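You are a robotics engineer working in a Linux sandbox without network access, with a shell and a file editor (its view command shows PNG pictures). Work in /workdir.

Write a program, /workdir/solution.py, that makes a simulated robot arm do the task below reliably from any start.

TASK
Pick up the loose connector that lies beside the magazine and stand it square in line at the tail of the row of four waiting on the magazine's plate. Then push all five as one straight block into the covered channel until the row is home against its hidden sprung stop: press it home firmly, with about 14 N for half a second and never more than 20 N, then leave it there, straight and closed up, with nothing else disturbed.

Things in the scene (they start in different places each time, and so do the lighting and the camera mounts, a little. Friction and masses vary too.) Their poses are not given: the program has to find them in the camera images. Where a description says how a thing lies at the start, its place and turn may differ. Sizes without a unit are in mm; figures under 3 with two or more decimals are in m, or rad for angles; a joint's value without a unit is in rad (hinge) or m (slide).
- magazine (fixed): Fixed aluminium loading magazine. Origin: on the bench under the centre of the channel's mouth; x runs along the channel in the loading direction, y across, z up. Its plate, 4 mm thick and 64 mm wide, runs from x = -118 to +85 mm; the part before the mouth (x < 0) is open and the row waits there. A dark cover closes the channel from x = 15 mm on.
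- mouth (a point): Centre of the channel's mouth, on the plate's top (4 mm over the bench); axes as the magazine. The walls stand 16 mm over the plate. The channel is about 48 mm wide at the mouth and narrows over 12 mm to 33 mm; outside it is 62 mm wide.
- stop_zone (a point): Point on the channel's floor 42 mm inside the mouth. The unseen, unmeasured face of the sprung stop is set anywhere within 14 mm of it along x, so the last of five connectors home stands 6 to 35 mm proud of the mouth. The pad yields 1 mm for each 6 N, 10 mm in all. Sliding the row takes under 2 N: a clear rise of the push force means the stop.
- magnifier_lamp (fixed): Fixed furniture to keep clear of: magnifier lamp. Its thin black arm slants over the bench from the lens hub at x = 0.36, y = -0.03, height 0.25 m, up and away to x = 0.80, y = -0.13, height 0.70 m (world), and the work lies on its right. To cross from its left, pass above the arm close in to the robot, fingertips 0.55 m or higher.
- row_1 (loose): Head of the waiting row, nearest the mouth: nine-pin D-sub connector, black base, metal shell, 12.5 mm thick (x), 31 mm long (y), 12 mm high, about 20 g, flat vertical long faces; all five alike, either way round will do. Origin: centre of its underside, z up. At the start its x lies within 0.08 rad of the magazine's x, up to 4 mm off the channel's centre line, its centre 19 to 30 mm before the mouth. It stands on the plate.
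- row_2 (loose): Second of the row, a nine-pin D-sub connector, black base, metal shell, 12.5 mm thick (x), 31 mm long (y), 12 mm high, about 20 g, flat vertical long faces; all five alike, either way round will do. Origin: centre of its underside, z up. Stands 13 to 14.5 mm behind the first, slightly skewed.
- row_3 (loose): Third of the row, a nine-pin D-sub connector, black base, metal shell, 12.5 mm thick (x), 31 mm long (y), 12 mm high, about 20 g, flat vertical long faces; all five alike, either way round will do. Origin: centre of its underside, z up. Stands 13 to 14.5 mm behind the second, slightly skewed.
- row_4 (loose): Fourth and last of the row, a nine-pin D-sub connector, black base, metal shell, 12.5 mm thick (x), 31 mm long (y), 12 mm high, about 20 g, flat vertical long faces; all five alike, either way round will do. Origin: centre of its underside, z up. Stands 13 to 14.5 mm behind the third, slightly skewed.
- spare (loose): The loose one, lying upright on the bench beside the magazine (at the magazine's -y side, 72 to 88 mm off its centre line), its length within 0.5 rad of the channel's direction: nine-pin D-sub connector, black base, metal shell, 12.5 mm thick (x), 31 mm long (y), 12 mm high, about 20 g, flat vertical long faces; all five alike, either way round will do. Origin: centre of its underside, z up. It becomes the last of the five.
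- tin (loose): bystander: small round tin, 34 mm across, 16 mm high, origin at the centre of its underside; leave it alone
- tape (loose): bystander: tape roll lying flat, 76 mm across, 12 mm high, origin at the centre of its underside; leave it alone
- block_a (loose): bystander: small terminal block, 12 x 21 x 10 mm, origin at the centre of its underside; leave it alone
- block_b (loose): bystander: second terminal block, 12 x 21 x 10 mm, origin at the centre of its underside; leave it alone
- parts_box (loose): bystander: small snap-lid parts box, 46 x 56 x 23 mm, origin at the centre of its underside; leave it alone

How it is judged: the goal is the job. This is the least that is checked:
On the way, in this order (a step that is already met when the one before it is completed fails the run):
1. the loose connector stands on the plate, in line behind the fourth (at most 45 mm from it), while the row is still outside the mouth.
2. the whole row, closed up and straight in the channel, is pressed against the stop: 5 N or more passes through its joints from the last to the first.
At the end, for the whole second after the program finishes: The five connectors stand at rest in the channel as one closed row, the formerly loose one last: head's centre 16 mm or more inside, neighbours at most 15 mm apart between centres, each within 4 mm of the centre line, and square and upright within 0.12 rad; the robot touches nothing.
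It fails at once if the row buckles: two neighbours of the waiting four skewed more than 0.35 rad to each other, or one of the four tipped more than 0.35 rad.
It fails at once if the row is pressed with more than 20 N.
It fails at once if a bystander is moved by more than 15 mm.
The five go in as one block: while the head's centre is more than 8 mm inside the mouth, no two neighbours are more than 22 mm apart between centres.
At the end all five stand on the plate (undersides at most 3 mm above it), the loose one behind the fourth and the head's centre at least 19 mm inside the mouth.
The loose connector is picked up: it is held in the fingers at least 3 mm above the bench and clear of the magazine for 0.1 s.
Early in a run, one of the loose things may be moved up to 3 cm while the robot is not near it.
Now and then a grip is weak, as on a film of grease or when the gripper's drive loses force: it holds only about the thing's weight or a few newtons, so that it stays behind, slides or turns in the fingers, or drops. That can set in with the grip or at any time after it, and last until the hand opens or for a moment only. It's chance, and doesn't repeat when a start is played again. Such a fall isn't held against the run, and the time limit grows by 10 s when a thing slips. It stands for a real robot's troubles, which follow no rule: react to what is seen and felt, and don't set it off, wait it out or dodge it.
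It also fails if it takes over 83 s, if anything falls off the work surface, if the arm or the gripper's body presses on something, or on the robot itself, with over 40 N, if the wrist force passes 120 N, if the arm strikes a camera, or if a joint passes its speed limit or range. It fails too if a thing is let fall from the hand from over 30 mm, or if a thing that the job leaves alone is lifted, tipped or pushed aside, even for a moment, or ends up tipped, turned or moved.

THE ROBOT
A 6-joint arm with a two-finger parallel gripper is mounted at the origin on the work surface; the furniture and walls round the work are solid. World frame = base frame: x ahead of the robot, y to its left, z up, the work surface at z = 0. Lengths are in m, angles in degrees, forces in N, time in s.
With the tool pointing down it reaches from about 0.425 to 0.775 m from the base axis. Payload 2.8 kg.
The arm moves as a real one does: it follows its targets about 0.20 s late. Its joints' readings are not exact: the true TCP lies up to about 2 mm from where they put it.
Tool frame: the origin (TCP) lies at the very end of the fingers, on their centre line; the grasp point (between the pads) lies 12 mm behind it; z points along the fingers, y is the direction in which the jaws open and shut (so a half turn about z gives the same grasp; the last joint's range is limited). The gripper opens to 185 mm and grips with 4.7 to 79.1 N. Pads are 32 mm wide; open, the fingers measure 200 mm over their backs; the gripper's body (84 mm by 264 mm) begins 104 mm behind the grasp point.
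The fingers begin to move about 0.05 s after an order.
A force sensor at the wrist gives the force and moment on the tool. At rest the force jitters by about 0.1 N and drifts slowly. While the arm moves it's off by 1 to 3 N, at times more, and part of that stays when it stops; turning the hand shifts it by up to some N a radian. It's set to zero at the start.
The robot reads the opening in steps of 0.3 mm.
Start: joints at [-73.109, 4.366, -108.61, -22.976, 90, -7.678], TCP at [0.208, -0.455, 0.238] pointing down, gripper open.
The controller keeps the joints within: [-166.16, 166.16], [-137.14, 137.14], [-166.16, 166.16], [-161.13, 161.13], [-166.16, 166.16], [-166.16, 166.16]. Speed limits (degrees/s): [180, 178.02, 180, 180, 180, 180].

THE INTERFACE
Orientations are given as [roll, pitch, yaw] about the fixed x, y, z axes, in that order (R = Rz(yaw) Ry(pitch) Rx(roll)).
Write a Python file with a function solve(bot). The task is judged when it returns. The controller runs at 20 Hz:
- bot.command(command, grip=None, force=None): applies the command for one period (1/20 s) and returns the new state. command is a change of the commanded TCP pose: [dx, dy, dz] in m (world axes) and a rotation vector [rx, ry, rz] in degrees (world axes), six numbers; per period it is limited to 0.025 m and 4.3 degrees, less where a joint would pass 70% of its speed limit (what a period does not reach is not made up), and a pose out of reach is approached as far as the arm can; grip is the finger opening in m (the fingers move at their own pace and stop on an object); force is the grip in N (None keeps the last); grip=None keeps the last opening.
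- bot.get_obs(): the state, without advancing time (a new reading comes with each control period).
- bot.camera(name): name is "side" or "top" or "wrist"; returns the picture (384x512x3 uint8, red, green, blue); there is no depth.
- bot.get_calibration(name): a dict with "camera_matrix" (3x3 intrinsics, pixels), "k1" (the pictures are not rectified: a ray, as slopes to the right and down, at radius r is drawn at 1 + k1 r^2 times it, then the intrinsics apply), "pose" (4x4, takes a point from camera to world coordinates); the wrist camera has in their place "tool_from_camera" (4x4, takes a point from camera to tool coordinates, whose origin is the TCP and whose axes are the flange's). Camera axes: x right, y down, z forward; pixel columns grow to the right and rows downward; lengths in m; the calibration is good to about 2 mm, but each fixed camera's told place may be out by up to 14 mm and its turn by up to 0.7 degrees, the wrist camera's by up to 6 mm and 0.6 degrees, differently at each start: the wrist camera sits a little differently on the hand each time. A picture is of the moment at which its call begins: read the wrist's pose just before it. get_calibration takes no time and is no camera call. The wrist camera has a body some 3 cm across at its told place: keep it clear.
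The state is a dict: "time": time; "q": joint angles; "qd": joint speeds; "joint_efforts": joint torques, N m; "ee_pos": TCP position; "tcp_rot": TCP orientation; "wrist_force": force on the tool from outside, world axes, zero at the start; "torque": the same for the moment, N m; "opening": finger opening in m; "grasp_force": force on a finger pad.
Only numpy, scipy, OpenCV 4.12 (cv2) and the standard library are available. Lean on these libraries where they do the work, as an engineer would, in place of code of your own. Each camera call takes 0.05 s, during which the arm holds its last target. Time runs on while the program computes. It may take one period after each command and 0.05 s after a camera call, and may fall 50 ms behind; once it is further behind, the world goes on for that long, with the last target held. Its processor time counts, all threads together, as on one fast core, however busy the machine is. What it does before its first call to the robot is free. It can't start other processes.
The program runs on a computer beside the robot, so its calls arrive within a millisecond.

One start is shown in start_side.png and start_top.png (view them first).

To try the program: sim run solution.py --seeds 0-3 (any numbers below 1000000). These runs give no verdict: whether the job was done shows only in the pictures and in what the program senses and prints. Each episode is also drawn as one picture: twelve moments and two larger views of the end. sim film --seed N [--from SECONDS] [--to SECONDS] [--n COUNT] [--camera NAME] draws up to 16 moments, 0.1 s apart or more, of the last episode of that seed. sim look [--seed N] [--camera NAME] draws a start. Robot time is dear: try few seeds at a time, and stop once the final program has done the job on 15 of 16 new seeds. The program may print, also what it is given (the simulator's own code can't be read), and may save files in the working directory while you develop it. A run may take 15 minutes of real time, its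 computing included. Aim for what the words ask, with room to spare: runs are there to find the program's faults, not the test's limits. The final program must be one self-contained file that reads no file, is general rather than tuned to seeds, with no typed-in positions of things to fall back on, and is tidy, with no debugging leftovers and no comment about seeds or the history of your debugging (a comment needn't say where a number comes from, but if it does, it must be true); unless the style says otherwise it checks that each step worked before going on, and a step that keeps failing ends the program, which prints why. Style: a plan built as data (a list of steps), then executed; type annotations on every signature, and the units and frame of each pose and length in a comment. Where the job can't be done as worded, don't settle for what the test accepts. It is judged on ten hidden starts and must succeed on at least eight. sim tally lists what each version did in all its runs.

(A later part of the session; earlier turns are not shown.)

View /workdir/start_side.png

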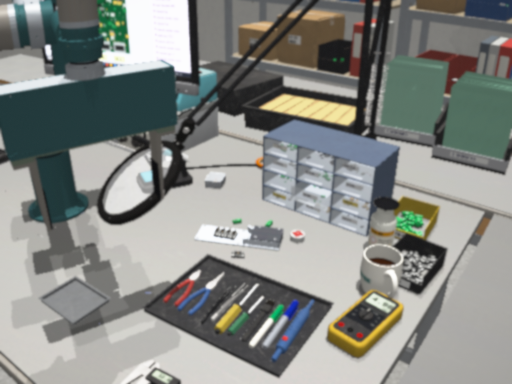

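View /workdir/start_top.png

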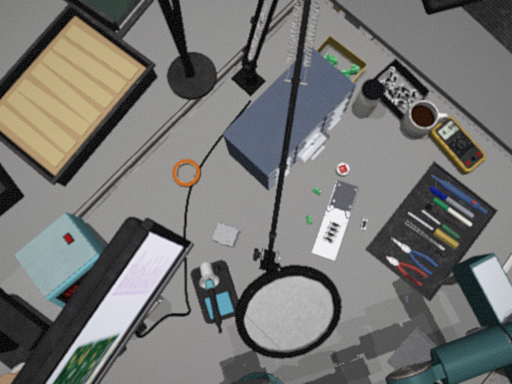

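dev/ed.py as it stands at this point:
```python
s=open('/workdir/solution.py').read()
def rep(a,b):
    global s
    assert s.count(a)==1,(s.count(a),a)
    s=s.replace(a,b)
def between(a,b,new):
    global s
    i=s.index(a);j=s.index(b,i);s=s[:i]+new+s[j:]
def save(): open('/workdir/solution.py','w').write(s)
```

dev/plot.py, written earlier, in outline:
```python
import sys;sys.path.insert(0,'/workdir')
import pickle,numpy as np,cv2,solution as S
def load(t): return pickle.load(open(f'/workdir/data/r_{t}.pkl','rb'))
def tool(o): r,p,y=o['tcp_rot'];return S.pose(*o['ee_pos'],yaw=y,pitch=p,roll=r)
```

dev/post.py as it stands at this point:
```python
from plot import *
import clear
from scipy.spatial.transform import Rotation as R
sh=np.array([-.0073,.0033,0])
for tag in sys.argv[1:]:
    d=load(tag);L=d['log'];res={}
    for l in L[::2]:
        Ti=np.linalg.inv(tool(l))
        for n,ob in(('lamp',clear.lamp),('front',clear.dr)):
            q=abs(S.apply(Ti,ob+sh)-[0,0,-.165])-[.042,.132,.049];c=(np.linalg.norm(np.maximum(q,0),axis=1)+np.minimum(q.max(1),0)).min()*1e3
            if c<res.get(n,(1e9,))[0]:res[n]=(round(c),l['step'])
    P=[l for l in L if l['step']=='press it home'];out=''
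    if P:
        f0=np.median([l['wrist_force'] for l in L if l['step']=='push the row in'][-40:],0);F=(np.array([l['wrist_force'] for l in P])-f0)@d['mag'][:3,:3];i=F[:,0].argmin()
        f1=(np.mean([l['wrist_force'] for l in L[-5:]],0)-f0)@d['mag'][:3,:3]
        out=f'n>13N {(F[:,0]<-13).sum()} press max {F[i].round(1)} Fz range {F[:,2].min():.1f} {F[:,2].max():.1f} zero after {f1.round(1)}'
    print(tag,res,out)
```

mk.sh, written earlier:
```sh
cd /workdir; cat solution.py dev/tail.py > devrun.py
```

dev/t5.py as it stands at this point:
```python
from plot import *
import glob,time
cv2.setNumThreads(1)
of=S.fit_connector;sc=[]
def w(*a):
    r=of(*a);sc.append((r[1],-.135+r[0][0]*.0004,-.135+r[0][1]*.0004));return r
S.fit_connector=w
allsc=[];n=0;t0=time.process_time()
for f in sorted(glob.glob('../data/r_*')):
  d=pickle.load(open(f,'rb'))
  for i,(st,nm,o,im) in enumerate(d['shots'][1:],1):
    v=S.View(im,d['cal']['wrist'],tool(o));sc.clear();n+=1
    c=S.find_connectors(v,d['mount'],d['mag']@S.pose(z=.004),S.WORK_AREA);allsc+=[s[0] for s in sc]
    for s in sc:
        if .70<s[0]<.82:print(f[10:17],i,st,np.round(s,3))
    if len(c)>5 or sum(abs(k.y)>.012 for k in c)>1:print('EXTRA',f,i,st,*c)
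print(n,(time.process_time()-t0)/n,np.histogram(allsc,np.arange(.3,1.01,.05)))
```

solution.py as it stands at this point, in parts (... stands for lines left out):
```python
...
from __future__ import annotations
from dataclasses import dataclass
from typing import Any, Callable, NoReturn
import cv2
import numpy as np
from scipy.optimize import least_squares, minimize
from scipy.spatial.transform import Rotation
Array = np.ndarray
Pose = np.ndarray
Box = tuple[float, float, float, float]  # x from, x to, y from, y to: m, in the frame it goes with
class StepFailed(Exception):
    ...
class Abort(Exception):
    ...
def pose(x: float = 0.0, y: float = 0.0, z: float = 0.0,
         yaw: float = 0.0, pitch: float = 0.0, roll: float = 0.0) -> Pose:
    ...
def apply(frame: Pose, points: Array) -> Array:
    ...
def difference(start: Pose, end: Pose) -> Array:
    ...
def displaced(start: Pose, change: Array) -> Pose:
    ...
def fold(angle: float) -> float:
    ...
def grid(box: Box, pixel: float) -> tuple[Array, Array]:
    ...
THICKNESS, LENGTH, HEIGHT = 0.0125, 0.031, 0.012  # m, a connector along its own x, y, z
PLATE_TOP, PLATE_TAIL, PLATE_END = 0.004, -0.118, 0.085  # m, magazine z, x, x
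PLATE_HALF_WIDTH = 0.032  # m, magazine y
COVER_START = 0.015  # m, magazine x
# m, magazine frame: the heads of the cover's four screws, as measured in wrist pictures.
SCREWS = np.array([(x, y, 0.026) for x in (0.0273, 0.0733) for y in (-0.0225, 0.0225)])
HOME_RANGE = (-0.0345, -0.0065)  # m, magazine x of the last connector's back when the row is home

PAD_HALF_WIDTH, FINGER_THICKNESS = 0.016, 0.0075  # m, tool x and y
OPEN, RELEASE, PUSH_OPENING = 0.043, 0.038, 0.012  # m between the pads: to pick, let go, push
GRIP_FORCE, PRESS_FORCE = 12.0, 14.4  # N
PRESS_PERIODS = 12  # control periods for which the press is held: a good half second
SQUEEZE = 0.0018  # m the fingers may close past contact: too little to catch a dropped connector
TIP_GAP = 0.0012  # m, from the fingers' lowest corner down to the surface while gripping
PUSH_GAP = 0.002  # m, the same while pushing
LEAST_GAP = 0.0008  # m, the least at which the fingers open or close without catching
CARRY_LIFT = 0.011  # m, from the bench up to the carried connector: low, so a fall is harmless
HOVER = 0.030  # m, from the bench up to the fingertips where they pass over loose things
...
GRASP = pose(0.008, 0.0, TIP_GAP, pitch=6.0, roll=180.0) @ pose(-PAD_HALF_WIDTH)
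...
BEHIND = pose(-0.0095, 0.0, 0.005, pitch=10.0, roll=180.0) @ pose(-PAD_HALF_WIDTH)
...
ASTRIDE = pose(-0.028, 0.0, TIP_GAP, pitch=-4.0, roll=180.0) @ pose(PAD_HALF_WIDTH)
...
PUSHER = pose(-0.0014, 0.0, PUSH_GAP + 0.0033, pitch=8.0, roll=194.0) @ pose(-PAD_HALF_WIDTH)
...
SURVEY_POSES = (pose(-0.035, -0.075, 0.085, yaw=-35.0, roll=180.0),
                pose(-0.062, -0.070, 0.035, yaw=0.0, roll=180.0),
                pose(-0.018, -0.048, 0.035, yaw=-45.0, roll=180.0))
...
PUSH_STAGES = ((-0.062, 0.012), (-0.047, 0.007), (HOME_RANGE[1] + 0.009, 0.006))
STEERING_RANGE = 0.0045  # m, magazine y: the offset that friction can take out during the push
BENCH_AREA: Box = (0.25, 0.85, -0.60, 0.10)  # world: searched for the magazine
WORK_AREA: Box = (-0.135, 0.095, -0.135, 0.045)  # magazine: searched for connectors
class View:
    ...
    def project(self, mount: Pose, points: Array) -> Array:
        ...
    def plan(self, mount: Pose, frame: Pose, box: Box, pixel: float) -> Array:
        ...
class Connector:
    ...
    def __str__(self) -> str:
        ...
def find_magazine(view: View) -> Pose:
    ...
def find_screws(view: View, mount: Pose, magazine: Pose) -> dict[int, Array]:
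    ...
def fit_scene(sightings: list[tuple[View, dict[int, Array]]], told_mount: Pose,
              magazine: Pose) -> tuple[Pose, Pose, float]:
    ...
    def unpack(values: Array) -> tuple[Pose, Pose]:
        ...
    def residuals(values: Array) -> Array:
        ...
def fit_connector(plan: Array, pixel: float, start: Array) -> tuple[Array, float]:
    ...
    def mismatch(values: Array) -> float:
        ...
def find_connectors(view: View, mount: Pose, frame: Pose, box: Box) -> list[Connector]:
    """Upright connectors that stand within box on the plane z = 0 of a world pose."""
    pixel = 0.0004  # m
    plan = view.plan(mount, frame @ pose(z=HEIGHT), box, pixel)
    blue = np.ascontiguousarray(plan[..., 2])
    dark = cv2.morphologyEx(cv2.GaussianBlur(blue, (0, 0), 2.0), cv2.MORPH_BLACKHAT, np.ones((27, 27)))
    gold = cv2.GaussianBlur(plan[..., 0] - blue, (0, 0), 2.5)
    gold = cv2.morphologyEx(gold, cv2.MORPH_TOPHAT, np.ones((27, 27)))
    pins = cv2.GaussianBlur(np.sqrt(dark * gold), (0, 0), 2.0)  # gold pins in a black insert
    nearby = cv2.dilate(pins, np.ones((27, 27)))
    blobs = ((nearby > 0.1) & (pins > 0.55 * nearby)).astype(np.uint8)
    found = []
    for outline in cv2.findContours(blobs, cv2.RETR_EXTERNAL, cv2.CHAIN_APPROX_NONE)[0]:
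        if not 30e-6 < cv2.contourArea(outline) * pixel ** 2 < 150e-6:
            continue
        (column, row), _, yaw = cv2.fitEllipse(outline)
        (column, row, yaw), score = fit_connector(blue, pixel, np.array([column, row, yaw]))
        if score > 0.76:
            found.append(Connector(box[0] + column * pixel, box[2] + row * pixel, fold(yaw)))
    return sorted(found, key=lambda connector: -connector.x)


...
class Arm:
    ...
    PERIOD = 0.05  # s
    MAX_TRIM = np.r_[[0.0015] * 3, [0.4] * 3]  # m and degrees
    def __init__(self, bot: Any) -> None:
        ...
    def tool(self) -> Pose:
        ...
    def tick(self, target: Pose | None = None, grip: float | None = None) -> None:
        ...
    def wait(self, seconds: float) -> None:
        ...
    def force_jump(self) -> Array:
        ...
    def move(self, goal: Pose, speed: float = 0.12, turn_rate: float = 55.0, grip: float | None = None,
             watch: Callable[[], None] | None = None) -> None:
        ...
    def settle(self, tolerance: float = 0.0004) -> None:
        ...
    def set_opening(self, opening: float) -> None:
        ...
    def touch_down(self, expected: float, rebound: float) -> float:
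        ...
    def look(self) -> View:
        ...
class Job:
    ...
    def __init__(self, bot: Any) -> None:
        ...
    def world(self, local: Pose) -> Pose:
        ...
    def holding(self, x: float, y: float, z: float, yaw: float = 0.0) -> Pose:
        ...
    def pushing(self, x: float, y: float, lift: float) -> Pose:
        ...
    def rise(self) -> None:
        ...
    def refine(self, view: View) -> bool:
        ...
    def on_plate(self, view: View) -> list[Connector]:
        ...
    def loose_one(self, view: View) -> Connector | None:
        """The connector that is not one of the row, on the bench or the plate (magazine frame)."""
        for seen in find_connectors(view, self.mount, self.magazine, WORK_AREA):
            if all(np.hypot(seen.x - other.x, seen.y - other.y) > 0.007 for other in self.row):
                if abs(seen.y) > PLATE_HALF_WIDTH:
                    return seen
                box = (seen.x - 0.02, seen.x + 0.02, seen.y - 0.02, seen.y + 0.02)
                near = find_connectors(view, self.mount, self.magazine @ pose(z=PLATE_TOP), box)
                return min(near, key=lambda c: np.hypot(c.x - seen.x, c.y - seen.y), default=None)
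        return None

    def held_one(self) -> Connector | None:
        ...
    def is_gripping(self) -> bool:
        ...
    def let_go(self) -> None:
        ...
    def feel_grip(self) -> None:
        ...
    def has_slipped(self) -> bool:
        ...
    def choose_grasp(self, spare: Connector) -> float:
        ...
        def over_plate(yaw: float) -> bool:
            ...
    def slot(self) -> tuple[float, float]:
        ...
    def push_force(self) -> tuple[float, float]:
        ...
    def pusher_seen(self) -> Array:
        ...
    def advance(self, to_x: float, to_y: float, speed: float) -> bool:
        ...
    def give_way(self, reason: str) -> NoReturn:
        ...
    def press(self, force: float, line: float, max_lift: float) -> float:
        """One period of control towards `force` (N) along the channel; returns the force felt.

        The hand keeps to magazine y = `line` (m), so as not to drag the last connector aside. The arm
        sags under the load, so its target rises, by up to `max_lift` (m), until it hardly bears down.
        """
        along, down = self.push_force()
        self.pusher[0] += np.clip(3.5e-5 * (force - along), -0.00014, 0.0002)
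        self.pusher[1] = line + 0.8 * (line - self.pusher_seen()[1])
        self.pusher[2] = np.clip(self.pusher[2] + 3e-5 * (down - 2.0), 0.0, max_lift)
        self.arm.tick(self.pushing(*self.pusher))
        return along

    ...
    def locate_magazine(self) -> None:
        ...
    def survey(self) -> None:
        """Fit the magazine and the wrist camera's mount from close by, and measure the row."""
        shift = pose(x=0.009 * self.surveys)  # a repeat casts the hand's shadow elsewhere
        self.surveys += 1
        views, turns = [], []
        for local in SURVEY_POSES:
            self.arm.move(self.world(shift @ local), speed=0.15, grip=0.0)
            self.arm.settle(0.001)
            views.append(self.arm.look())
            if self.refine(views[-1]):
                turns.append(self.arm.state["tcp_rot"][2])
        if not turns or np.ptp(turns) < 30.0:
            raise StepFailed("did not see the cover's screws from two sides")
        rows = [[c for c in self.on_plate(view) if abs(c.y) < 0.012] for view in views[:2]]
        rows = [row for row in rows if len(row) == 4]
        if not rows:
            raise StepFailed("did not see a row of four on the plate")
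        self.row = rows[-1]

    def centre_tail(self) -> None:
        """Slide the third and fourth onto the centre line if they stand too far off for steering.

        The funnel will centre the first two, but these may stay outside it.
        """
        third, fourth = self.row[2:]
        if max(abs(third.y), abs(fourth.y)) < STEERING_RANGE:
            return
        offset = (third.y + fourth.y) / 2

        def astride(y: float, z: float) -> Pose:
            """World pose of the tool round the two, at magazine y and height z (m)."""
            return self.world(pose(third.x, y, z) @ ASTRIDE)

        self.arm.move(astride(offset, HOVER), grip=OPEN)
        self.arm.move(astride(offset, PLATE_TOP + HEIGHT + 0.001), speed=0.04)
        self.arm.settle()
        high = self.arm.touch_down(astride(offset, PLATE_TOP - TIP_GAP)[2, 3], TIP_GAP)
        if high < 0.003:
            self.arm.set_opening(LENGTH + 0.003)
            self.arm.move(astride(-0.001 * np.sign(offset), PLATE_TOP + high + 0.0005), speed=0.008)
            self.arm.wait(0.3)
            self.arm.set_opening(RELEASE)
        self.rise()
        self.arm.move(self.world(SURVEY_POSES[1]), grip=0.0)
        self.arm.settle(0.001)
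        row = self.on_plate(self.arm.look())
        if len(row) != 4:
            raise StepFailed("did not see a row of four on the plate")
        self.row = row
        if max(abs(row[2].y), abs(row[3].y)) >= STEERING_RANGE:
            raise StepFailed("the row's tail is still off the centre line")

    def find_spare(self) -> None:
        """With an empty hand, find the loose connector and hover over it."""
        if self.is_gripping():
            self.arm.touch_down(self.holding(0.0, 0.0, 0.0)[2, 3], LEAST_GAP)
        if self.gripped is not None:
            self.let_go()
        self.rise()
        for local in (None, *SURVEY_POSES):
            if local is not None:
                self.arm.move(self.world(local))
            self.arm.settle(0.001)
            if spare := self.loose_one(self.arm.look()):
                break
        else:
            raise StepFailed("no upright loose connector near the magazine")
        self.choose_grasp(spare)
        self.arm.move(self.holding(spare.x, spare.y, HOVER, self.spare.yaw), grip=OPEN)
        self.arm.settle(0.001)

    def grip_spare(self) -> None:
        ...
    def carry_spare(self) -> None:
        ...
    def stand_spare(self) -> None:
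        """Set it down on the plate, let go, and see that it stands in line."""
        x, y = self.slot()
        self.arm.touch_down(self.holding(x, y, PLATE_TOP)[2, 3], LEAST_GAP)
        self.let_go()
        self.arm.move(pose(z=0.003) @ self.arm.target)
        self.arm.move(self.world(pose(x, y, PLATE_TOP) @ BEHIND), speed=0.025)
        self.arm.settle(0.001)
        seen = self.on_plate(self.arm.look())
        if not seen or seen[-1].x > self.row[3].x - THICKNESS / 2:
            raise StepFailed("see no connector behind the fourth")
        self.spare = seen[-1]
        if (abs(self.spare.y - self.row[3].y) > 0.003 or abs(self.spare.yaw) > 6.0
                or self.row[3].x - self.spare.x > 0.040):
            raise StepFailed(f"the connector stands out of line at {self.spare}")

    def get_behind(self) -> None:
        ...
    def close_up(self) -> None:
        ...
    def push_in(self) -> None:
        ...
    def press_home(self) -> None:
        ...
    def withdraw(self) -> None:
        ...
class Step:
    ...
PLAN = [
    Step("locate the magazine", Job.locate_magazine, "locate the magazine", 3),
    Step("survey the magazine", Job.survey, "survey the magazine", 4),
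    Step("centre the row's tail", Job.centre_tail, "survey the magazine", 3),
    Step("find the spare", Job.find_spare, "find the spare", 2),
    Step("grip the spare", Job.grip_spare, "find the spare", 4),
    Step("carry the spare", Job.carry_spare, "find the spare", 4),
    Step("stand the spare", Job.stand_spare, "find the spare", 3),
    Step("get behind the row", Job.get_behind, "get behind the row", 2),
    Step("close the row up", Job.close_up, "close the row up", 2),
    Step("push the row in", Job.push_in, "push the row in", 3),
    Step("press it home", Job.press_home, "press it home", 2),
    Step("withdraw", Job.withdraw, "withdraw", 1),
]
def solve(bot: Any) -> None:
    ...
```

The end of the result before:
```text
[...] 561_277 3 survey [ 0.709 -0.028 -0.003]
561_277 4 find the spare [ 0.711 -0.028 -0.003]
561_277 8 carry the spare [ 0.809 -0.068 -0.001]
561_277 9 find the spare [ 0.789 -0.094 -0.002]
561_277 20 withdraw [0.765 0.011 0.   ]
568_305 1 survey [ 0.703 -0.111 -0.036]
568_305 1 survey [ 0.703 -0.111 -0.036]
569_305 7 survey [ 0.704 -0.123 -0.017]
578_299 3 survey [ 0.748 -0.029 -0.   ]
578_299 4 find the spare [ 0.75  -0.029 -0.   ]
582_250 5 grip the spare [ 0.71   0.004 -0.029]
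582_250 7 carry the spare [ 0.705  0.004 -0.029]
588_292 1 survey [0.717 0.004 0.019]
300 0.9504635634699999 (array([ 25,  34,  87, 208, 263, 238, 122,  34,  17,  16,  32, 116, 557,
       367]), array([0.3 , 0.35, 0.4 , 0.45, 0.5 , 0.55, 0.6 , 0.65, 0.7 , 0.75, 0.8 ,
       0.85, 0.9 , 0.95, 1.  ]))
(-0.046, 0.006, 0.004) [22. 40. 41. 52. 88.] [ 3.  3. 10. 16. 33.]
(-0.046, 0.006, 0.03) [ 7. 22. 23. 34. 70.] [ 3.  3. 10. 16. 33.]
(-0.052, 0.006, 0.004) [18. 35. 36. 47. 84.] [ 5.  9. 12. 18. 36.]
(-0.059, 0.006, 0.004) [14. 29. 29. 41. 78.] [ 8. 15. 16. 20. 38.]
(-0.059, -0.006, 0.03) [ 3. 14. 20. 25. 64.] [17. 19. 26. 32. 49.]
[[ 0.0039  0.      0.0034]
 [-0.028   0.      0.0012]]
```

```bash
cd /workdir/dev; python3 - <<'E'
from ed import *
rep("""    gold = cv2.GaussianBlur(plan[..., 0] - blue, (0, 0), 2.5)
    gold = cv2.morphologyEx(gold, cv2.MORPH_TOPHAT, np.ones((27, 27)))
    pins = cv2.GaussianBlur(np.sqrt(dark * gold), (0, 0), 2.0)  # gold pins in a black insert
""","""    warmth = plan[..., 0] - blue
    gold = cv2.GaussianBlur(warmth, (0, 0), 2.5)
    gold = cv2.morphologyEx(gold, cv2.MORPH_TOPHAT, np.ones((27, 27)))
    pins = cv2.GaussianBlur(np.sqrt(dark * gold), (0, 0), 2.0)  # gold pins in a black insert
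    warmer = cv2.GaussianBlur(warmth, (0, 0), 5.0) - cv2.blur(warmth, (41, 41))
""")
rep("""        (column, row), _, yaw = cv2.fitEllipse(outline)
""","""        (column, row), _, yaw = cv2.fitEllipse(outline)
        if cv2.getRectSubPix(warmer, (1, 1), (column, row))[0, 0] < -1:
            continue
""")
rep("self.arm.move(astride(offset, HOVER), grip=OPEN)\n        self.arm.move(astride(offset, PLATE_TOP + HEIGHT + 0.001), speed=0.04)\n",
    "self.arm.move(astride(offset, 0.022), grip=OPEN)\n        self.arm.move(astride(offset, PLATE_TOP + HEIGHT + 0.001), speed=0.04)\n")
rep("""        self.rise()
        self.arm.move(self.world(SURVEY_POSES[1])""","""        self.arm.move(pose(z=0.018) @ self.arm.target, speed=0.04)
        self.arm.move(self.world(SURVEY_POSES[1])""")
rep("""            if all(np.hypot(seen.x - other.x, seen.y - other.y) > 0.007 for other in self.row):
                if abs(seen.y) > PLATE_HALF_WIDTH:
                    return seen
                box""","""            if abs(seen.y) > PLATE_HALF_WIDTH:
                return seen
            if seen.x < self.row[3].x - THICKNESS / 2:
                box""")
rep('"""The connector that is not one of the row, on the bench or the plate (magazine frame)."""','"""The connector on the bench, or on the plate behind the row (magazine frame)."""')
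save()
E
cat > t6.py <<'E'
from plot import *
import glob,time
cv2.setNumThreads(1)
of=S.fit_connector;og=cv2.getRectSubPix;sc=[];last=[0]
def g(*a):
    r=og(*a);last[0]=r[0,0];return r
cv2.getRectSubPix=g
def w(*a):
    r=of(*a);sc.append((r[1],last[0],-.135+r[0][0]*.0004,-.135+r[0][1]*.0004));return r
S.fit_connector=w
for f in sorted(glob.glob('../data/r_*')):
  d=pickle.load(open(f,'rb'))
  for i,(st,nm,o,im) in enumerate(d['shots'][1:],1):
    S.find_connectors(S.View(im,d['cal']['wrist'],tool(o)),d['mount'],d['mag']@S.pose(z=.004),S.WORK_AREA)
a=np.array(sc);T=a[a[:,0]>.83];F=a[a[:,0]<.68]
print(np.percentile(T[:,1],[0,.5,1,5,50]).round(3),np.percentile(F[:,1],[50,70,80,90,97]).round(3))
np.set_printoptions(suppress=True);m=a[(a[:,0]>.7)&(a[:,0]<.83)];print(m[np.argsort(m[:,1])].round(3))
E
python3 t6.py
```

```text
[0.033 0.046 0.055 0.086 0.292] [0.005 0.018 0.026 0.035 0.047]
[[ 0.703 -0.033 -0.111 -0.036]
 [ 0.703 -0.021 -0.111 -0.036]
 [ 0.752  0.001  0.018 -0.018]
 [ 0.704  0.001 -0.123 -0.017]
 [ 0.71   0.002  0.004 -0.029]
 [ 0.717  0.002  0.004  0.019]
 [ 0.705  0.003  0.004 -0.029]
 [ 0.705  0.008 -0.085 -0.113]
 [ 0.813  0.026 -0.04  -0.003]
 [ 0.752  0.031  0.034 -0.017]
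 [ 0.81   0.038  0.034 -0.017]
 [ 0.724  0.047 -0.107 -0.116]
 [ 0.809  0.048 -0.068 -0.001]
 [ 0.789  0.066 -0.094 -0.002]
 [ 0.703  0.068  0.021 -0.081]
 [ 0.815  0.086 -0.038 -0.003]
 [ 0.816  0.093 -0.02  -0.   ]
 [ 0.782  0.097 -0.039 -0.003]
 [ 0.817  0.098  0.021 -0.081]
 [ 0.746  0.122  0.021 -0.081]
 [ 0.748  0.128  0.021 -0.081]
 [ 0.801  0.146 -0.025  0.002]
 [ 0.711  0.163 -0.028 -0.003]
 [ 0.806  0.165  0.036 -0.076]
 [ 0.709  0.176 -0.028 -0.003]
 [ 0.8    0.177 -0.023 -0.002]
 [ 0.776  0.178 -0.065 -0.002]
 [ 0.72   0.179 -0.051  0.003]
 [ 0.795  0.179 -0.025  0.002]
 [ 0.754  0.184 -0.054 -0.004]
 [ 0.765  0.185  0.011  0.   ]
 [ 0.763  0.19  -0.023 -0.002]
 [ 0.824  0.2   -0.037 -0.001]
 [ 0.756  0.218 -0.037 -0.002]
 [ 0.809  0.229  0.011  0.   ]
 [ 0.734  0.236 -0.025 -0.003]
 [ 0.817  0.237 -0.063 -0.   ]
 [ 0.753  0.248 -0.039 -0.003]
 [ 0.808  0.248  0.035 -0.076]
 [ 0.75   0.285 -0.029 -0.   ]
 [ 0.826  0.312 -0.046 -0.002]
 [ 0.748  0.316 -0.029 -0.   ]
 [ 0.789  0.321 -0.029  0.002]
 [ 0.807  0.322 -0.038 -0.   ]
 [ 0.822  0.336 -0.089 -0.043]
 [ 0.812  0.349 -0.057  0.002]
 [ 0.725  0.35  -0.023  0.   ]
 [ 0.827  0.354 -0.061 -0.005]
 [ 0.769  0.362 -0.02  -0.001]
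 [ 0.789  0.376 -0.029  0.003]
 [ 0.76   0.406 -0.06  -0.003]
 [ 0.829  0.409 -0.06  -0.003]]
```

```bash
cd /workdir; sed -i 's/(column, row))\[0, 0\] < -1:/(column, row))[0, 0] < 0.02:/' solution.py; sh dev/mk.sh; sim run devrun.py --seeds 2006,2000 | tee /tmp/o; cd dev; set -- $(grep ' log ' /tmp/o | awk '{print $2}'); python3 post.py $1 $2; python3 plot.py $1
```

View /workdir/m.png

```text
seed 2006: ran (59.98 s, 4.23 s of it while the program computed)
  peaks (forces smoothed over 0.04 s; joint_speed as a share of its limit): {'wrist_N': 14.45, 'joint_speed': 0.46}
  printed:
    [7.6] survey the magazine: mag [  0.544  -0.247 -22.006] row (-20.7 mm, 3.4 mm, -3.9 deg) (-33.9 mm, 5.2 mm, -6.0 deg) (-47.5 mm, 6.8 mm, -9.0 deg) (-60.5 mm, 8.6 mm, -6.2 deg)
    [16.7] centre the row's tail: (-20.7 mm, 3.4 mm, -3.6 deg) (-33.9 mm, 5.2 mm, -5.6 deg) (-47.8 mm, 0.7 mm, -5.8 deg) (-60.2 mm, 1.0 mm, -2.1 deg)
    [25.0] grip the spare: (41.8 mm, -82.1 mm, -83.0 deg) inhand (0.1 mm, -0.1 mm, -0.0 deg) level 0.1 open 30.3 F 12.0 hang 0.0
    [35.7] stand the spare: (-20.7 mm, 3.4 mm, -3.6 deg) (-33.9 mm, 5.2 mm, -5.6 deg) (-47.8 mm, 0.7 mm, -5.8 deg) (-60.2 mm, 1.0 mm, -2.1 deg) (-86.0 mm, 1.0 mm, -0.3 deg)
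    [40.0] get behind the row: level -0.4
    [51.4] push the row in: pusher [-22.2   0.1   0. ]
    pressed with 13.8 N
    row at the end: (4.4 mm, -0.2 mm, 0.4 deg) (-7.8 mm, 0.2 mm, 0.8 deg) (-21.0 mm, 0.5 mm, 0.9 deg)
    done: the row is home
    log 544_247
seed 2000: ran (53.5 s, 4.35 s of it while the program computed)
  peaks (forces smoothed over 0.04 s; joint_speed as a share of its limit): {'wrist_N': 14.59, 'joint_speed': 0.46}
  printed:
    [7.4] survey the magazine: mag [  0.541  -0.27  -19.354] row (-24.7 mm, -3.2 mm, 1.2 deg) (-39.6 mm, -2.7 mm, 0.5 deg) (-53.1 mm, -3.7 mm, 1.9 deg) (-66.9 mm, -4.2 mm, 1.3 deg)
    [7.4] centre the row's tail: (-24.7 mm, -3.2 mm, 1.2 deg) (-39.6 mm, -2.7 mm, 0.5 deg) (-53.1 mm, -3.7 mm, 1.9 deg) (-66.9 mm, -4.2 mm, 1.3 deg)
    [15.8] grip the spare: (20.4 mm, -80.4 mm, -91.7 deg) inhand (0.0 mm, -0.1 mm, 0.1 deg) level 0.0 open 30.3 F 12.0 hang 0.0
    [26.8] stand the spare: (-24.7 mm, -3.2 mm, 1.2 deg) (-39.6 mm, -2.7 mm, 0.5 deg) (-53.1 mm, -3.7 mm, 1.9 deg) (-66.9 mm, -4.2 mm, 1.3 deg) (-86.5 mm, -4.2 mm, -0.1 deg)
    [31.2] get behind the row: level -0.5
    [44.7] push the row in: pusher [-12.7   1.    0. ]
    pressed with 13.9 N
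    row at the end: (2.2 mm, -0.5 mm, 0.8 deg) (-10.7 mm, 0.9 mm, 0.9 deg)
    done: the row is home
    log 541_270
seed 2000 drawn, picture: /workdir/pics/film_38_2000.png
seed 2006 drawn, picture: /workdir/pics/film_38_2006.png
2 run
544_247 {'lamp': (85, 'get behind the row'), 'front': (8, 'grip the spare')} n>13N 39 press max [-14.2  -0.3   2.2] Fz range -0.1 7.0 zero after [ 0.2 -0.  -0.2]
541_270 {'lamp': (96, 'get behind the row'), 'front': (20, 'grip the spare')} n>13N 42 press max [-14.2  -0.1   2.1] Fz range -0.2 7.3 zero after [0.3 0.1 0.1]
```

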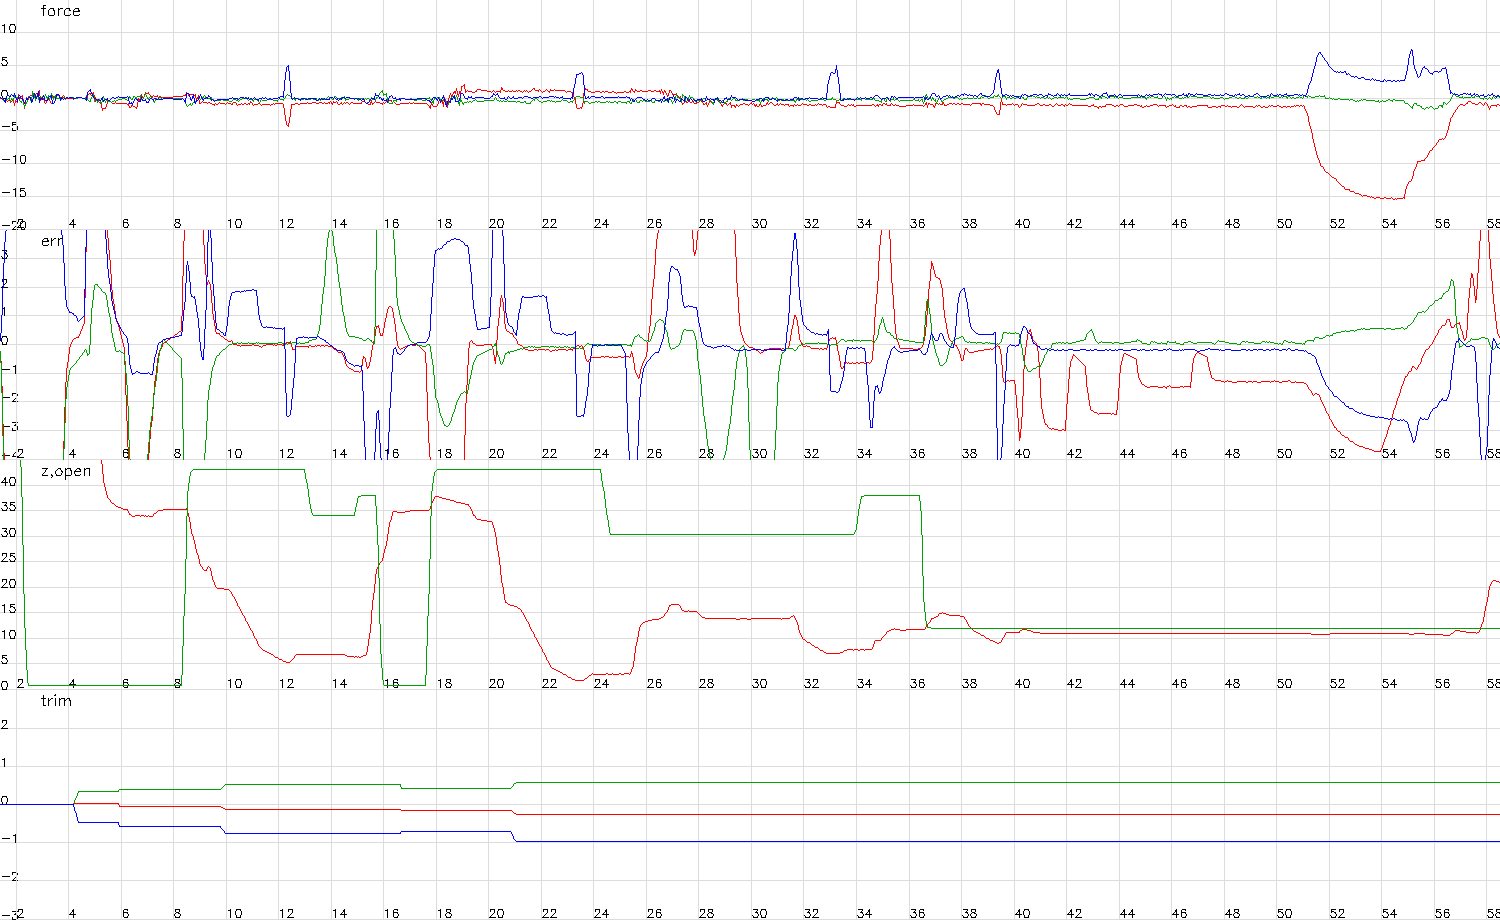

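```bash
cd /workdir/dev; python3 - <<'E'
from ed import *
rep("""        self.arm.move(pose(z=0.018) @ self.arm.target, speed=0.04)
""","""        self.arm.move(pose(z=0.018) @ self.arm.target, speed=0.04)
        self.arm.wait(0.25)
""")
rep("""        views, turns = [], []
""","""        self.rise()
        views, turns = [], []
""")
rep("3.5e-5 * (force - along)","5e-5 * (force - along)")
rep("12.0, 14.4  # N","12.0, 14.2  # N")
rep("""    warmer = cv2.GaussianBlur(warmth, (0, 0), 5.0) - cv2.blur(warmth, (41, 41))
""","""    warmer = cv2.GaussianBlur(warmth, (0, 0), 5.0) - cv2.blur(warmth, (41, 41))  # than around it
""")
rep("""        self.arm.move(pose(z=0.003) @ self.arm.target)
""","""        self.arm.move(pose(z=0.003) @ self.arm.target)
""")
save()
E
cd ..; python3 -m pyflakes solution.py; awk 'length>110' solution.py; sim run solution.py --seeds 3000-3007 | grep -v drawn
```

```text
seed 3000: ran (52.65 s, 5.15 s of it while the program computed)
  peaks (forces smoothed over 0.04 s; joint_speed as a share of its limit): {'wrist_N': 14.24, 'joint_speed': 0.46}
  printed:
    pressed with 13.5 N
    row at the end: (4.2 mm, 0.2 mm, 0.8 deg) (-8.6 mm, -1.3 mm, 1.1 deg) (-21.0 mm, 0.9 mm, 1.4 deg)
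    done: the row is home
seed 3001: ran (49.7 s, 4.9 s of it while the program computed)
  peaks (forces smoothed over 0.04 s; joint_speed as a share of its limit): {'wrist_N': 14.34, 'joint_speed': 0.46}
  printed:
    pressed with 13.8 N
    row at the end: (11.1 mm, -0.5 mm, 0.3 deg) (-1.7 mm, 0.1 mm, 0.4 deg) (-14.7 mm, 0.3 mm, 0.5 deg) (-27.1 mm, 0.2 mm, 0.6 deg)
    done: the row is home
seed 3002: ran (59.83 s, 4.03 s of it while the program computed)
  peaks (forces smoothed over 0.04 s; joint_speed as a share of its limit): {'wrist_N': 14.42, 'joint_speed': 0.46}
  printed:
    pressed with 13.8 N
    row at the end: (1.0 mm, -0.2 mm, 0.9 deg) (-11.7 mm, 0.2 mm, 0.3 deg) (-24.4 mm, 0.2 mm, 0.6 deg)
    done: the row is home
seed 3003: ran (59.18 s, 4.62 s of it while the program computed)
  peaks (forces smoothed over 0.04 s; joint_speed as a share of its limit): {'wrist_N': 14.3, 'joint_speed': 0.45}
  printed:
    pressed with 13.8 N
    row at the end: (0.8 mm, -0.2 mm, 0.3 deg) (-11.7 mm, -0.0 mm, 0.6 deg) (-24.5 mm, 0.3 mm, 0.8 deg)
    done: the row is home
seed 3004: ran (61.33 s, 4.58 s of it while the program computed)
  peaks (forces smoothed over 0.04 s; joint_speed as a share of its limit): {'wrist_N': 14.41, 'joint_speed': 0.47}
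  printed:
    pressed with 13.7 N
    row at the end: (3.9 mm, 0.2 mm, 0.9 deg) (-8.7 mm, 0.5 mm, 0.3 deg) (-21.6 mm, 0.2 mm, 0.7 deg)
    done: the row is home
seed 3005: ran (53.92 s, 4.42 s of it while the program computed)
  peaks (forces smoothed over 0.04 s; joint_speed as a share of its limit): {'wrist_N': 14.44, 'joint_speed': 0.46}
  printed:
    pressed with 13.8 N
    row at the end: (6.8 mm, -0.6 mm, 0.7 deg) (-6.0 mm, 0.3 mm, 0.3 deg)
    done: the row is home
seed 3006: ran (58.53 s, 4.03 s of it while the program computed)
  peaks (forces smoothed over 0.04 s; joint_speed as a share of its limit): {'wrist_N': 14.42, 'joint_speed': 0.46}
  printed:
    pressed with 13.7 N
    row at the end: (-0.7 mm, -0.2 mm, 0.1 deg) (-13.2 mm, 0.3 mm, 0.4 deg) (-26.0 mm, 0.5 mm, 0.2 deg)
    done: the row is home
seed 3007: ran (61.48 s, 5.93 s of it while the program computed)
  peaks (forces smoothed over 0.04 s; joint_speed as a share of its limit): {'wrist_N': 14.39, 'joint_speed': 0.46}
  printed:
    17.0 s, carry the spare: the connector slipped in the fingers
    pressed with 13.9 N
    row at the end: (6.9 mm, -0.5 mm, 0.6 deg) (-5.3 mm, 0.7 mm, 0.6 deg) (-18.1 mm, 0.6 mm, 0.9 deg)
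    done: the row is home
8 run
```

```bash
cd /workdir; sim run solution.py --seeds 3008-3015 | grep -v drawn; sim tally solution.py | tail -30; python3 - <<'E'
import cv2,glob,numpy as np
ims=[]
for s in range(3000,3016):
    f=max(glob.glob(f'pics/film_*_{s}.png'),key=lambda p:int(p.split('_')[1]))
    ims.append(cv2.imread(f)[675:1025,110:500])
cv2.imwrite('m.png',np.vstack([np.hstack(ims[i:i+4]) for i in range(0,16,4)]))
E
```

View /workdir/m.png

```text
seed 3008: ran (50.36 s, 5.31 s of it while the program computed)
  peaks (forces smoothed over 0.04 s; joint_speed as a share of its limit): {'wrist_N': 14.45, 'joint_speed': 0.46}
  printed:
    pressed with 13.9 N
    row at the end: (11.3 mm, -1.1 mm, 0.2 deg) (-1.4 mm, -0.2 mm, 1.0 deg) (-15.0 mm, 0.5 mm, 0.8 deg) (-26.8 mm, 0.3 mm, 0.9 deg)
    done: the row is home
seed 3009: ran (10.47 s, 1.97 s of it while the program computed)
  peaks (forces smoothed over 0.04 s; joint_speed as a share of its limit): {'wrist_N': 17.0, 'joint_speed': 0.44}
  printed:
    9.2 s, centre the row's tail: the hand ran into something
    stopped: could not centre the row's tail
seed 3010: ran (51.49 s, 4.44 s of it while the program computed)
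  peaks (forces smoothed over 0.04 s; joint_speed as a share of its limit): {'wrist_N': 14.33, 'joint_speed': 0.45}
  printed:
    pressed with 13.7 N
    row at the end: (10.0 mm, 0.9 mm, 1.8 deg) (-3.1 mm, 0.7 mm, 0.8 deg) (-15.4 mm, -0.1 mm, 0.7 deg)
    done: the row is home
seed 3011: ran (52.15 s, 4.4 s of it while the program computed)
  peaks (forces smoothed over 0.04 s; joint_speed as a share of its limit): {'wrist_N': 14.33, 'joint_speed': 0.45}
  printed:
    pressed with 13.7 N
    row at the end: (10.5 mm, 0.7 mm, 0.7 deg) (-2.5 mm, 0.2 mm, 0.6 deg) (-15.2 mm, 0.1 mm, 0.7 deg)
    done: the row is home
seed 3012: ran (53.88 s, 4.62 s of it while the program computed)
  peaks (forces smoothed over 0.04 s; joint_speed as a share of its limit): {'wrist_N': 14.36, 'joint_speed': 0.45}
  printed:
    pressed with 13.9 N
    row at the end: (5.2 mm, 0.3 mm, 0.6 deg) (-7.5 mm, -0.2 mm, 1.3 deg)
    done: the row is home
seed 3013: ran (52.15 s, 3.55 s of it while the program computed)
  peaks (forces smoothed over 0.04 s; joint_speed as a share of its limit): {'wrist_N': 14.44, 'joint_speed': 0.44}
  printed:
    pressed with 13.8 N
    row at the end: (3.0 mm, 0.1 mm, 0.8 deg) (-9.4 mm, 1.0 mm, 0.7 deg)
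    done: the row is home
seed 3014: ran (60.59 s, 4.44 s of it while the program computed)
  peaks (forces smoothed over 0.04 s; joint_speed as a share of its limit): {'wrist_N': 14.41, 'joint_speed': 0.46}
  printed:
    pressed with 13.7 N
    row at the end: (2.0 mm, 0.5 mm, 0.4 deg) (-10.6 mm, 0.3 mm, 0.8 deg) (-23.0 mm, 0.2 mm, 1.5 deg)
    done: the row is home
seed 3015: ran (52.25 s, 3.75 s of it while the program computed)
  peaks (forces smoothed over 0.04 s; joint_speed as a share of its limit): {'wrist_N': 14.41, 'joint_speed': 0.46}
  printed:
    pressed with 13.8 N
    row at the end: (0.3 mm, -0.7 mm, 0.4 deg) (-12.3 mm, 0.2 mm, -0.3 deg)
    done: the row is home
8 run
versions 1-8: 17 runs
version 9, inj_turn.py: 1 runs, on seeds 105; peak wrist force 15 N, highest fall 4 mm, largest shift of a thing to be left alone 0 mm
version 10, inj_edge.py: 1 runs, on seeds 106; peak wrist force 14 N, highest fall 10 mm, largest shift of a thing to be left alone 0 mm
version 11, inj_plate.py: 1 runs, on seeds 107; peak wrist force 49 N, highest fall 2 mm, largest shift of a thing to be left alone 0 mm
version 12, inj_edge.py: 1 runs, on seeds 108; peak wrist force 14 N, highest fall 4 mm, largest shift of a thing to be left alone 0 mm
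version 13, inj_plate.py: 1 runs, on seeds 107; peak wrist force 15 N, highest fall 1 mm, largest shift of a thing to be left alone 0 mm
version 14, inj_flip.py: 1 runs, on seeds 109; peak wrist force 15 N, highest fall 0 mm, largest shift of a thing to be left alone 0 mm
version 15, inj_edge.py: 1 runs, on seeds 110; peak wrist force 59 N, highest fall 3 mm, largest shift of a thing to be left alone 0 mm
version 16, inj_edge.py: 2 runs, on seeds 108,110; peak wrist force 15 N, highest fall 2 mm, largest shift of a thing to be left alone 0 mm
version 17, solution.py: 8 runs, on seeds 2000-2007; peak wrist force 15 N, highest fall 0 mm, largest shift of a thing to be left alone 0 mm
version 18, devrun.py: 2 runs, on seeds 2000,2006; peak wrist force 15 N, highest fall 0 mm, largest shift of a thing to be left alone 0 mm
version 19, devrun.py: 2 runs, on seeds 2000,2006; peak wrist force 15 N, highest fall 0 mm, largest shift of a thing to be left alone 0 mm
version 20, solution.py as it stands: 16 runs, on seeds 3000-3015; peak wrist force 17 N, highest fall 0 mm, largest shift of a thing to be left alone 0 mm
```

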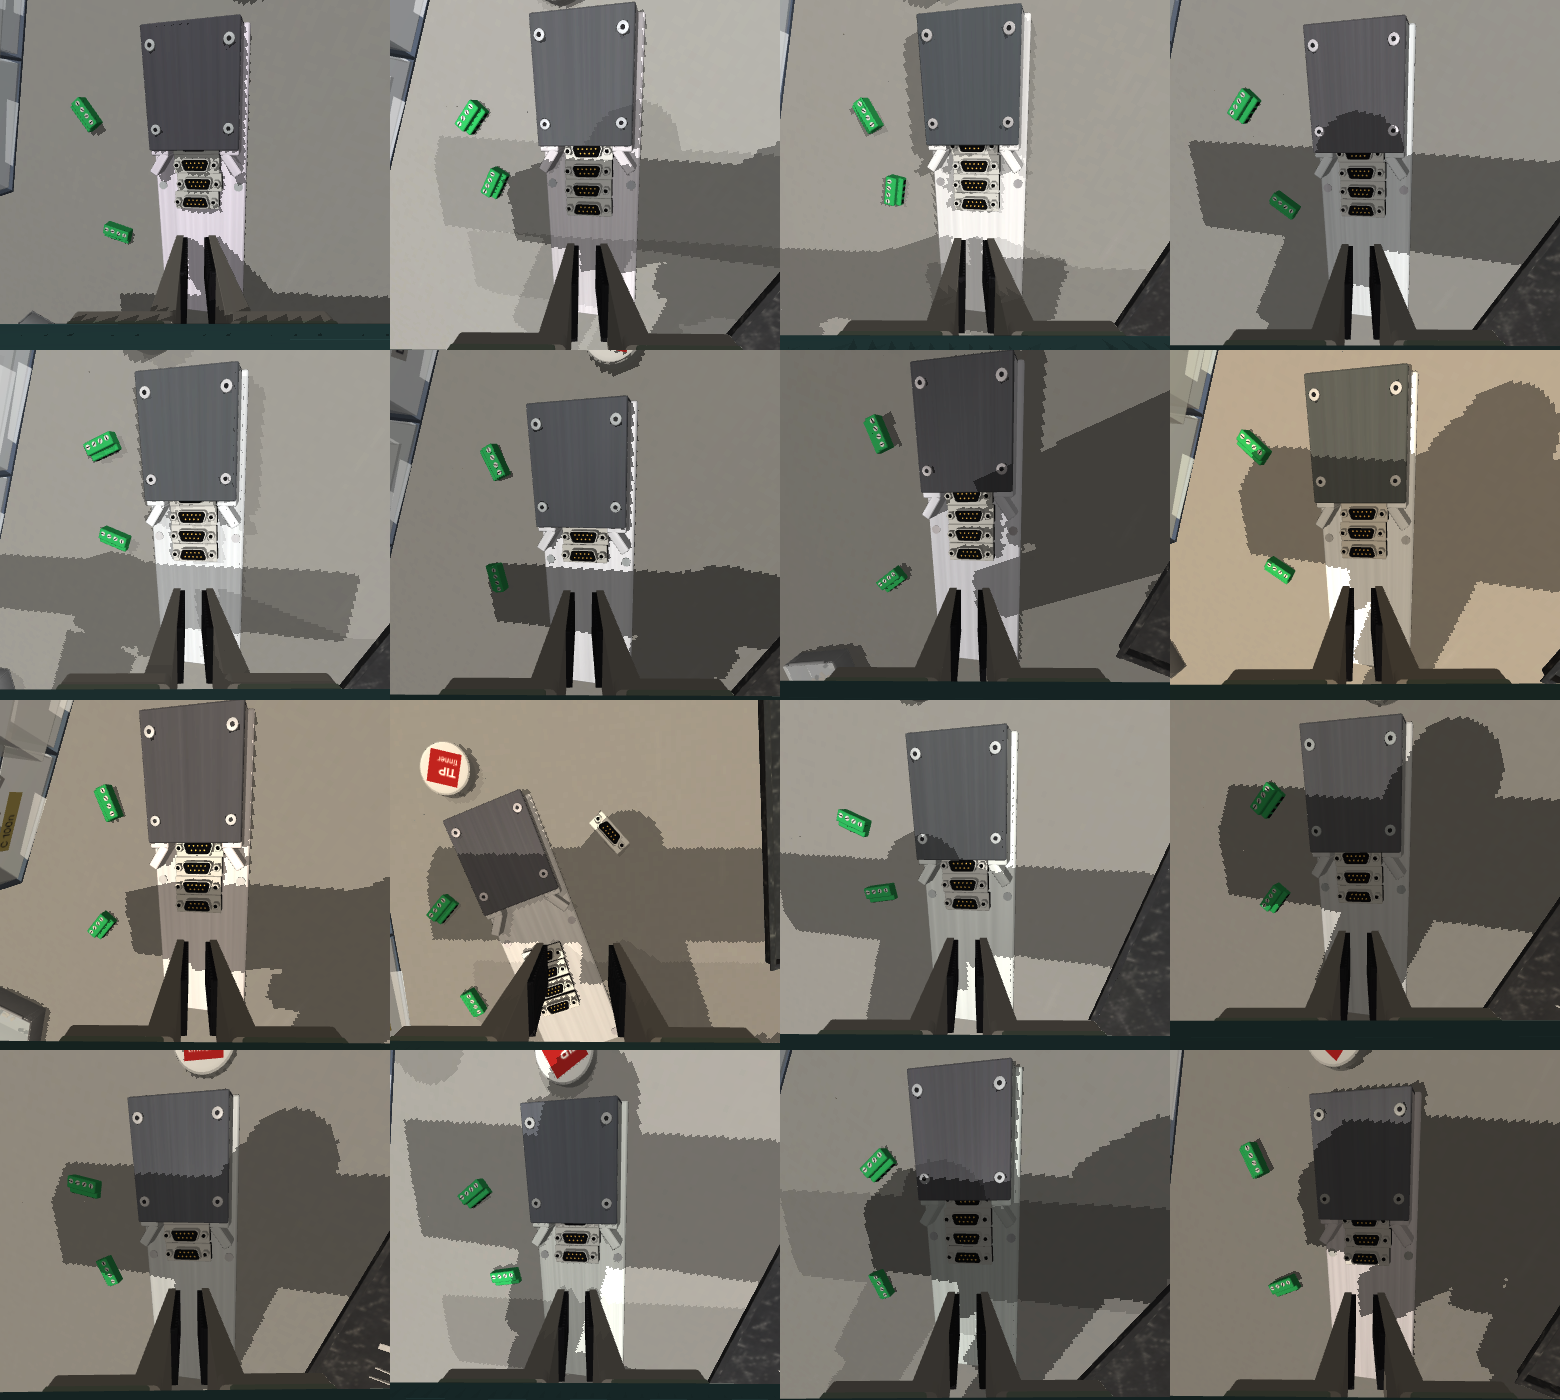

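```bash
cd /workdir; sim film --seed 3009 --from 8.4 --to 9.5 --n 6 --camera top;  sim film --seed 3009 --from 8.4 --to 9.5 --n 6 --camera wrist; ls -t pics | head -3; python3 - <<'E'
import cv2,glob,numpy as np
f=sorted(glob.glob('pics/part_*_3009.png'));a=[cv2.imread(x) for x in f];print([i.shape for i in a]);cv2.imwrite('m.png',np.vstack(a))
E
```

View /workdir/m.png

```text
picture: /workdir/pics/part_1_3009.png
picture: /workdir/pics/part_2_3009.png
part_2_3009.png
part_1_3009.png
film_54_3015.png
[(600, 1200, 3), (600, 1200, 3)]
```

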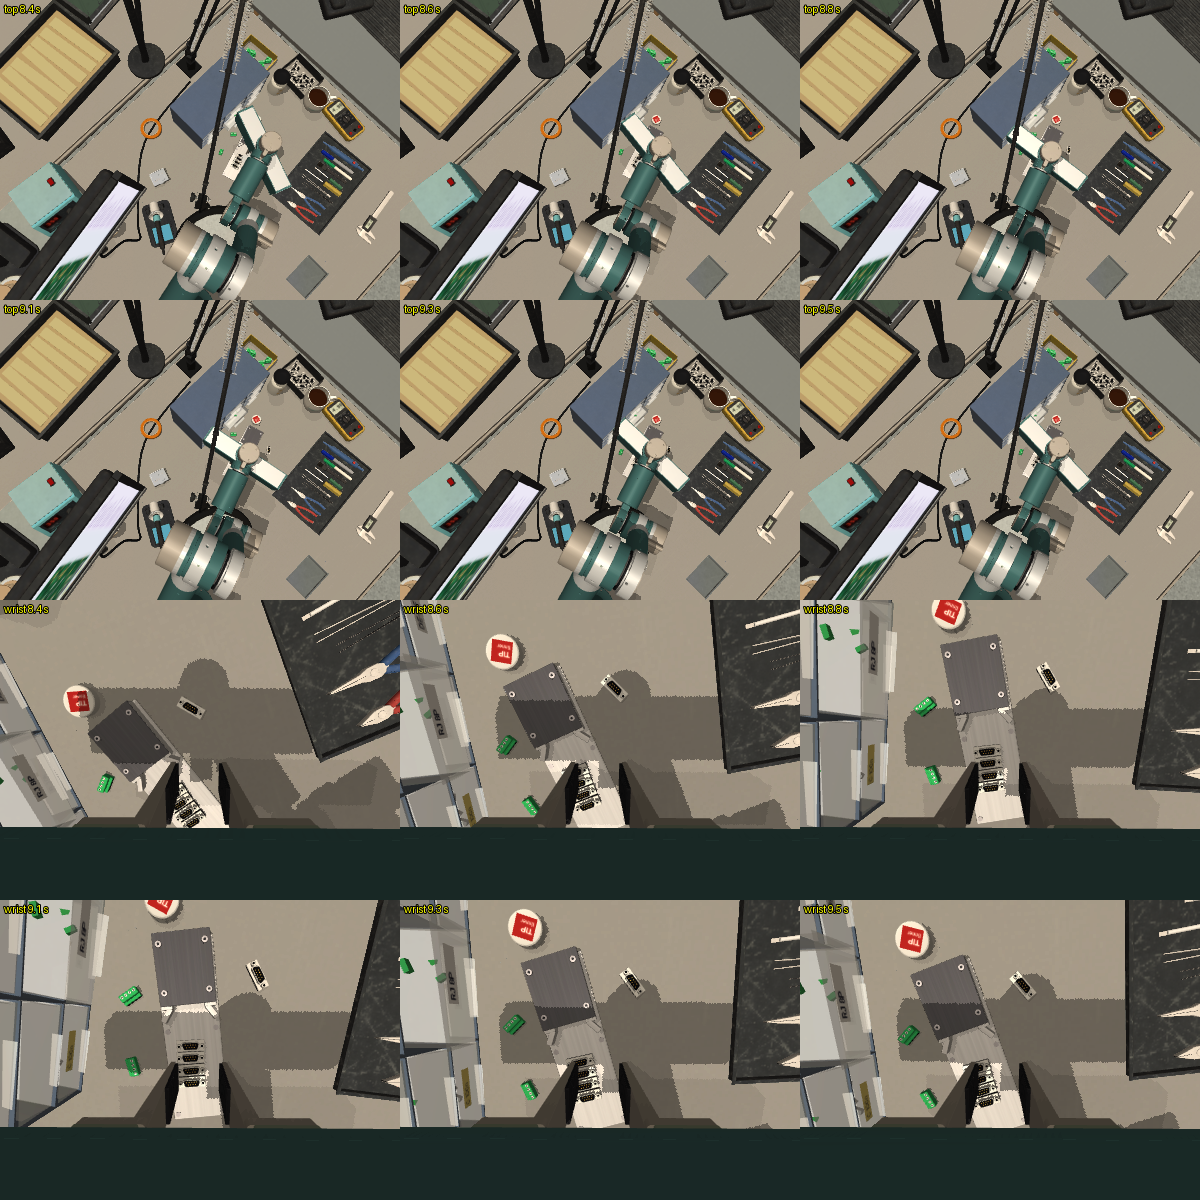

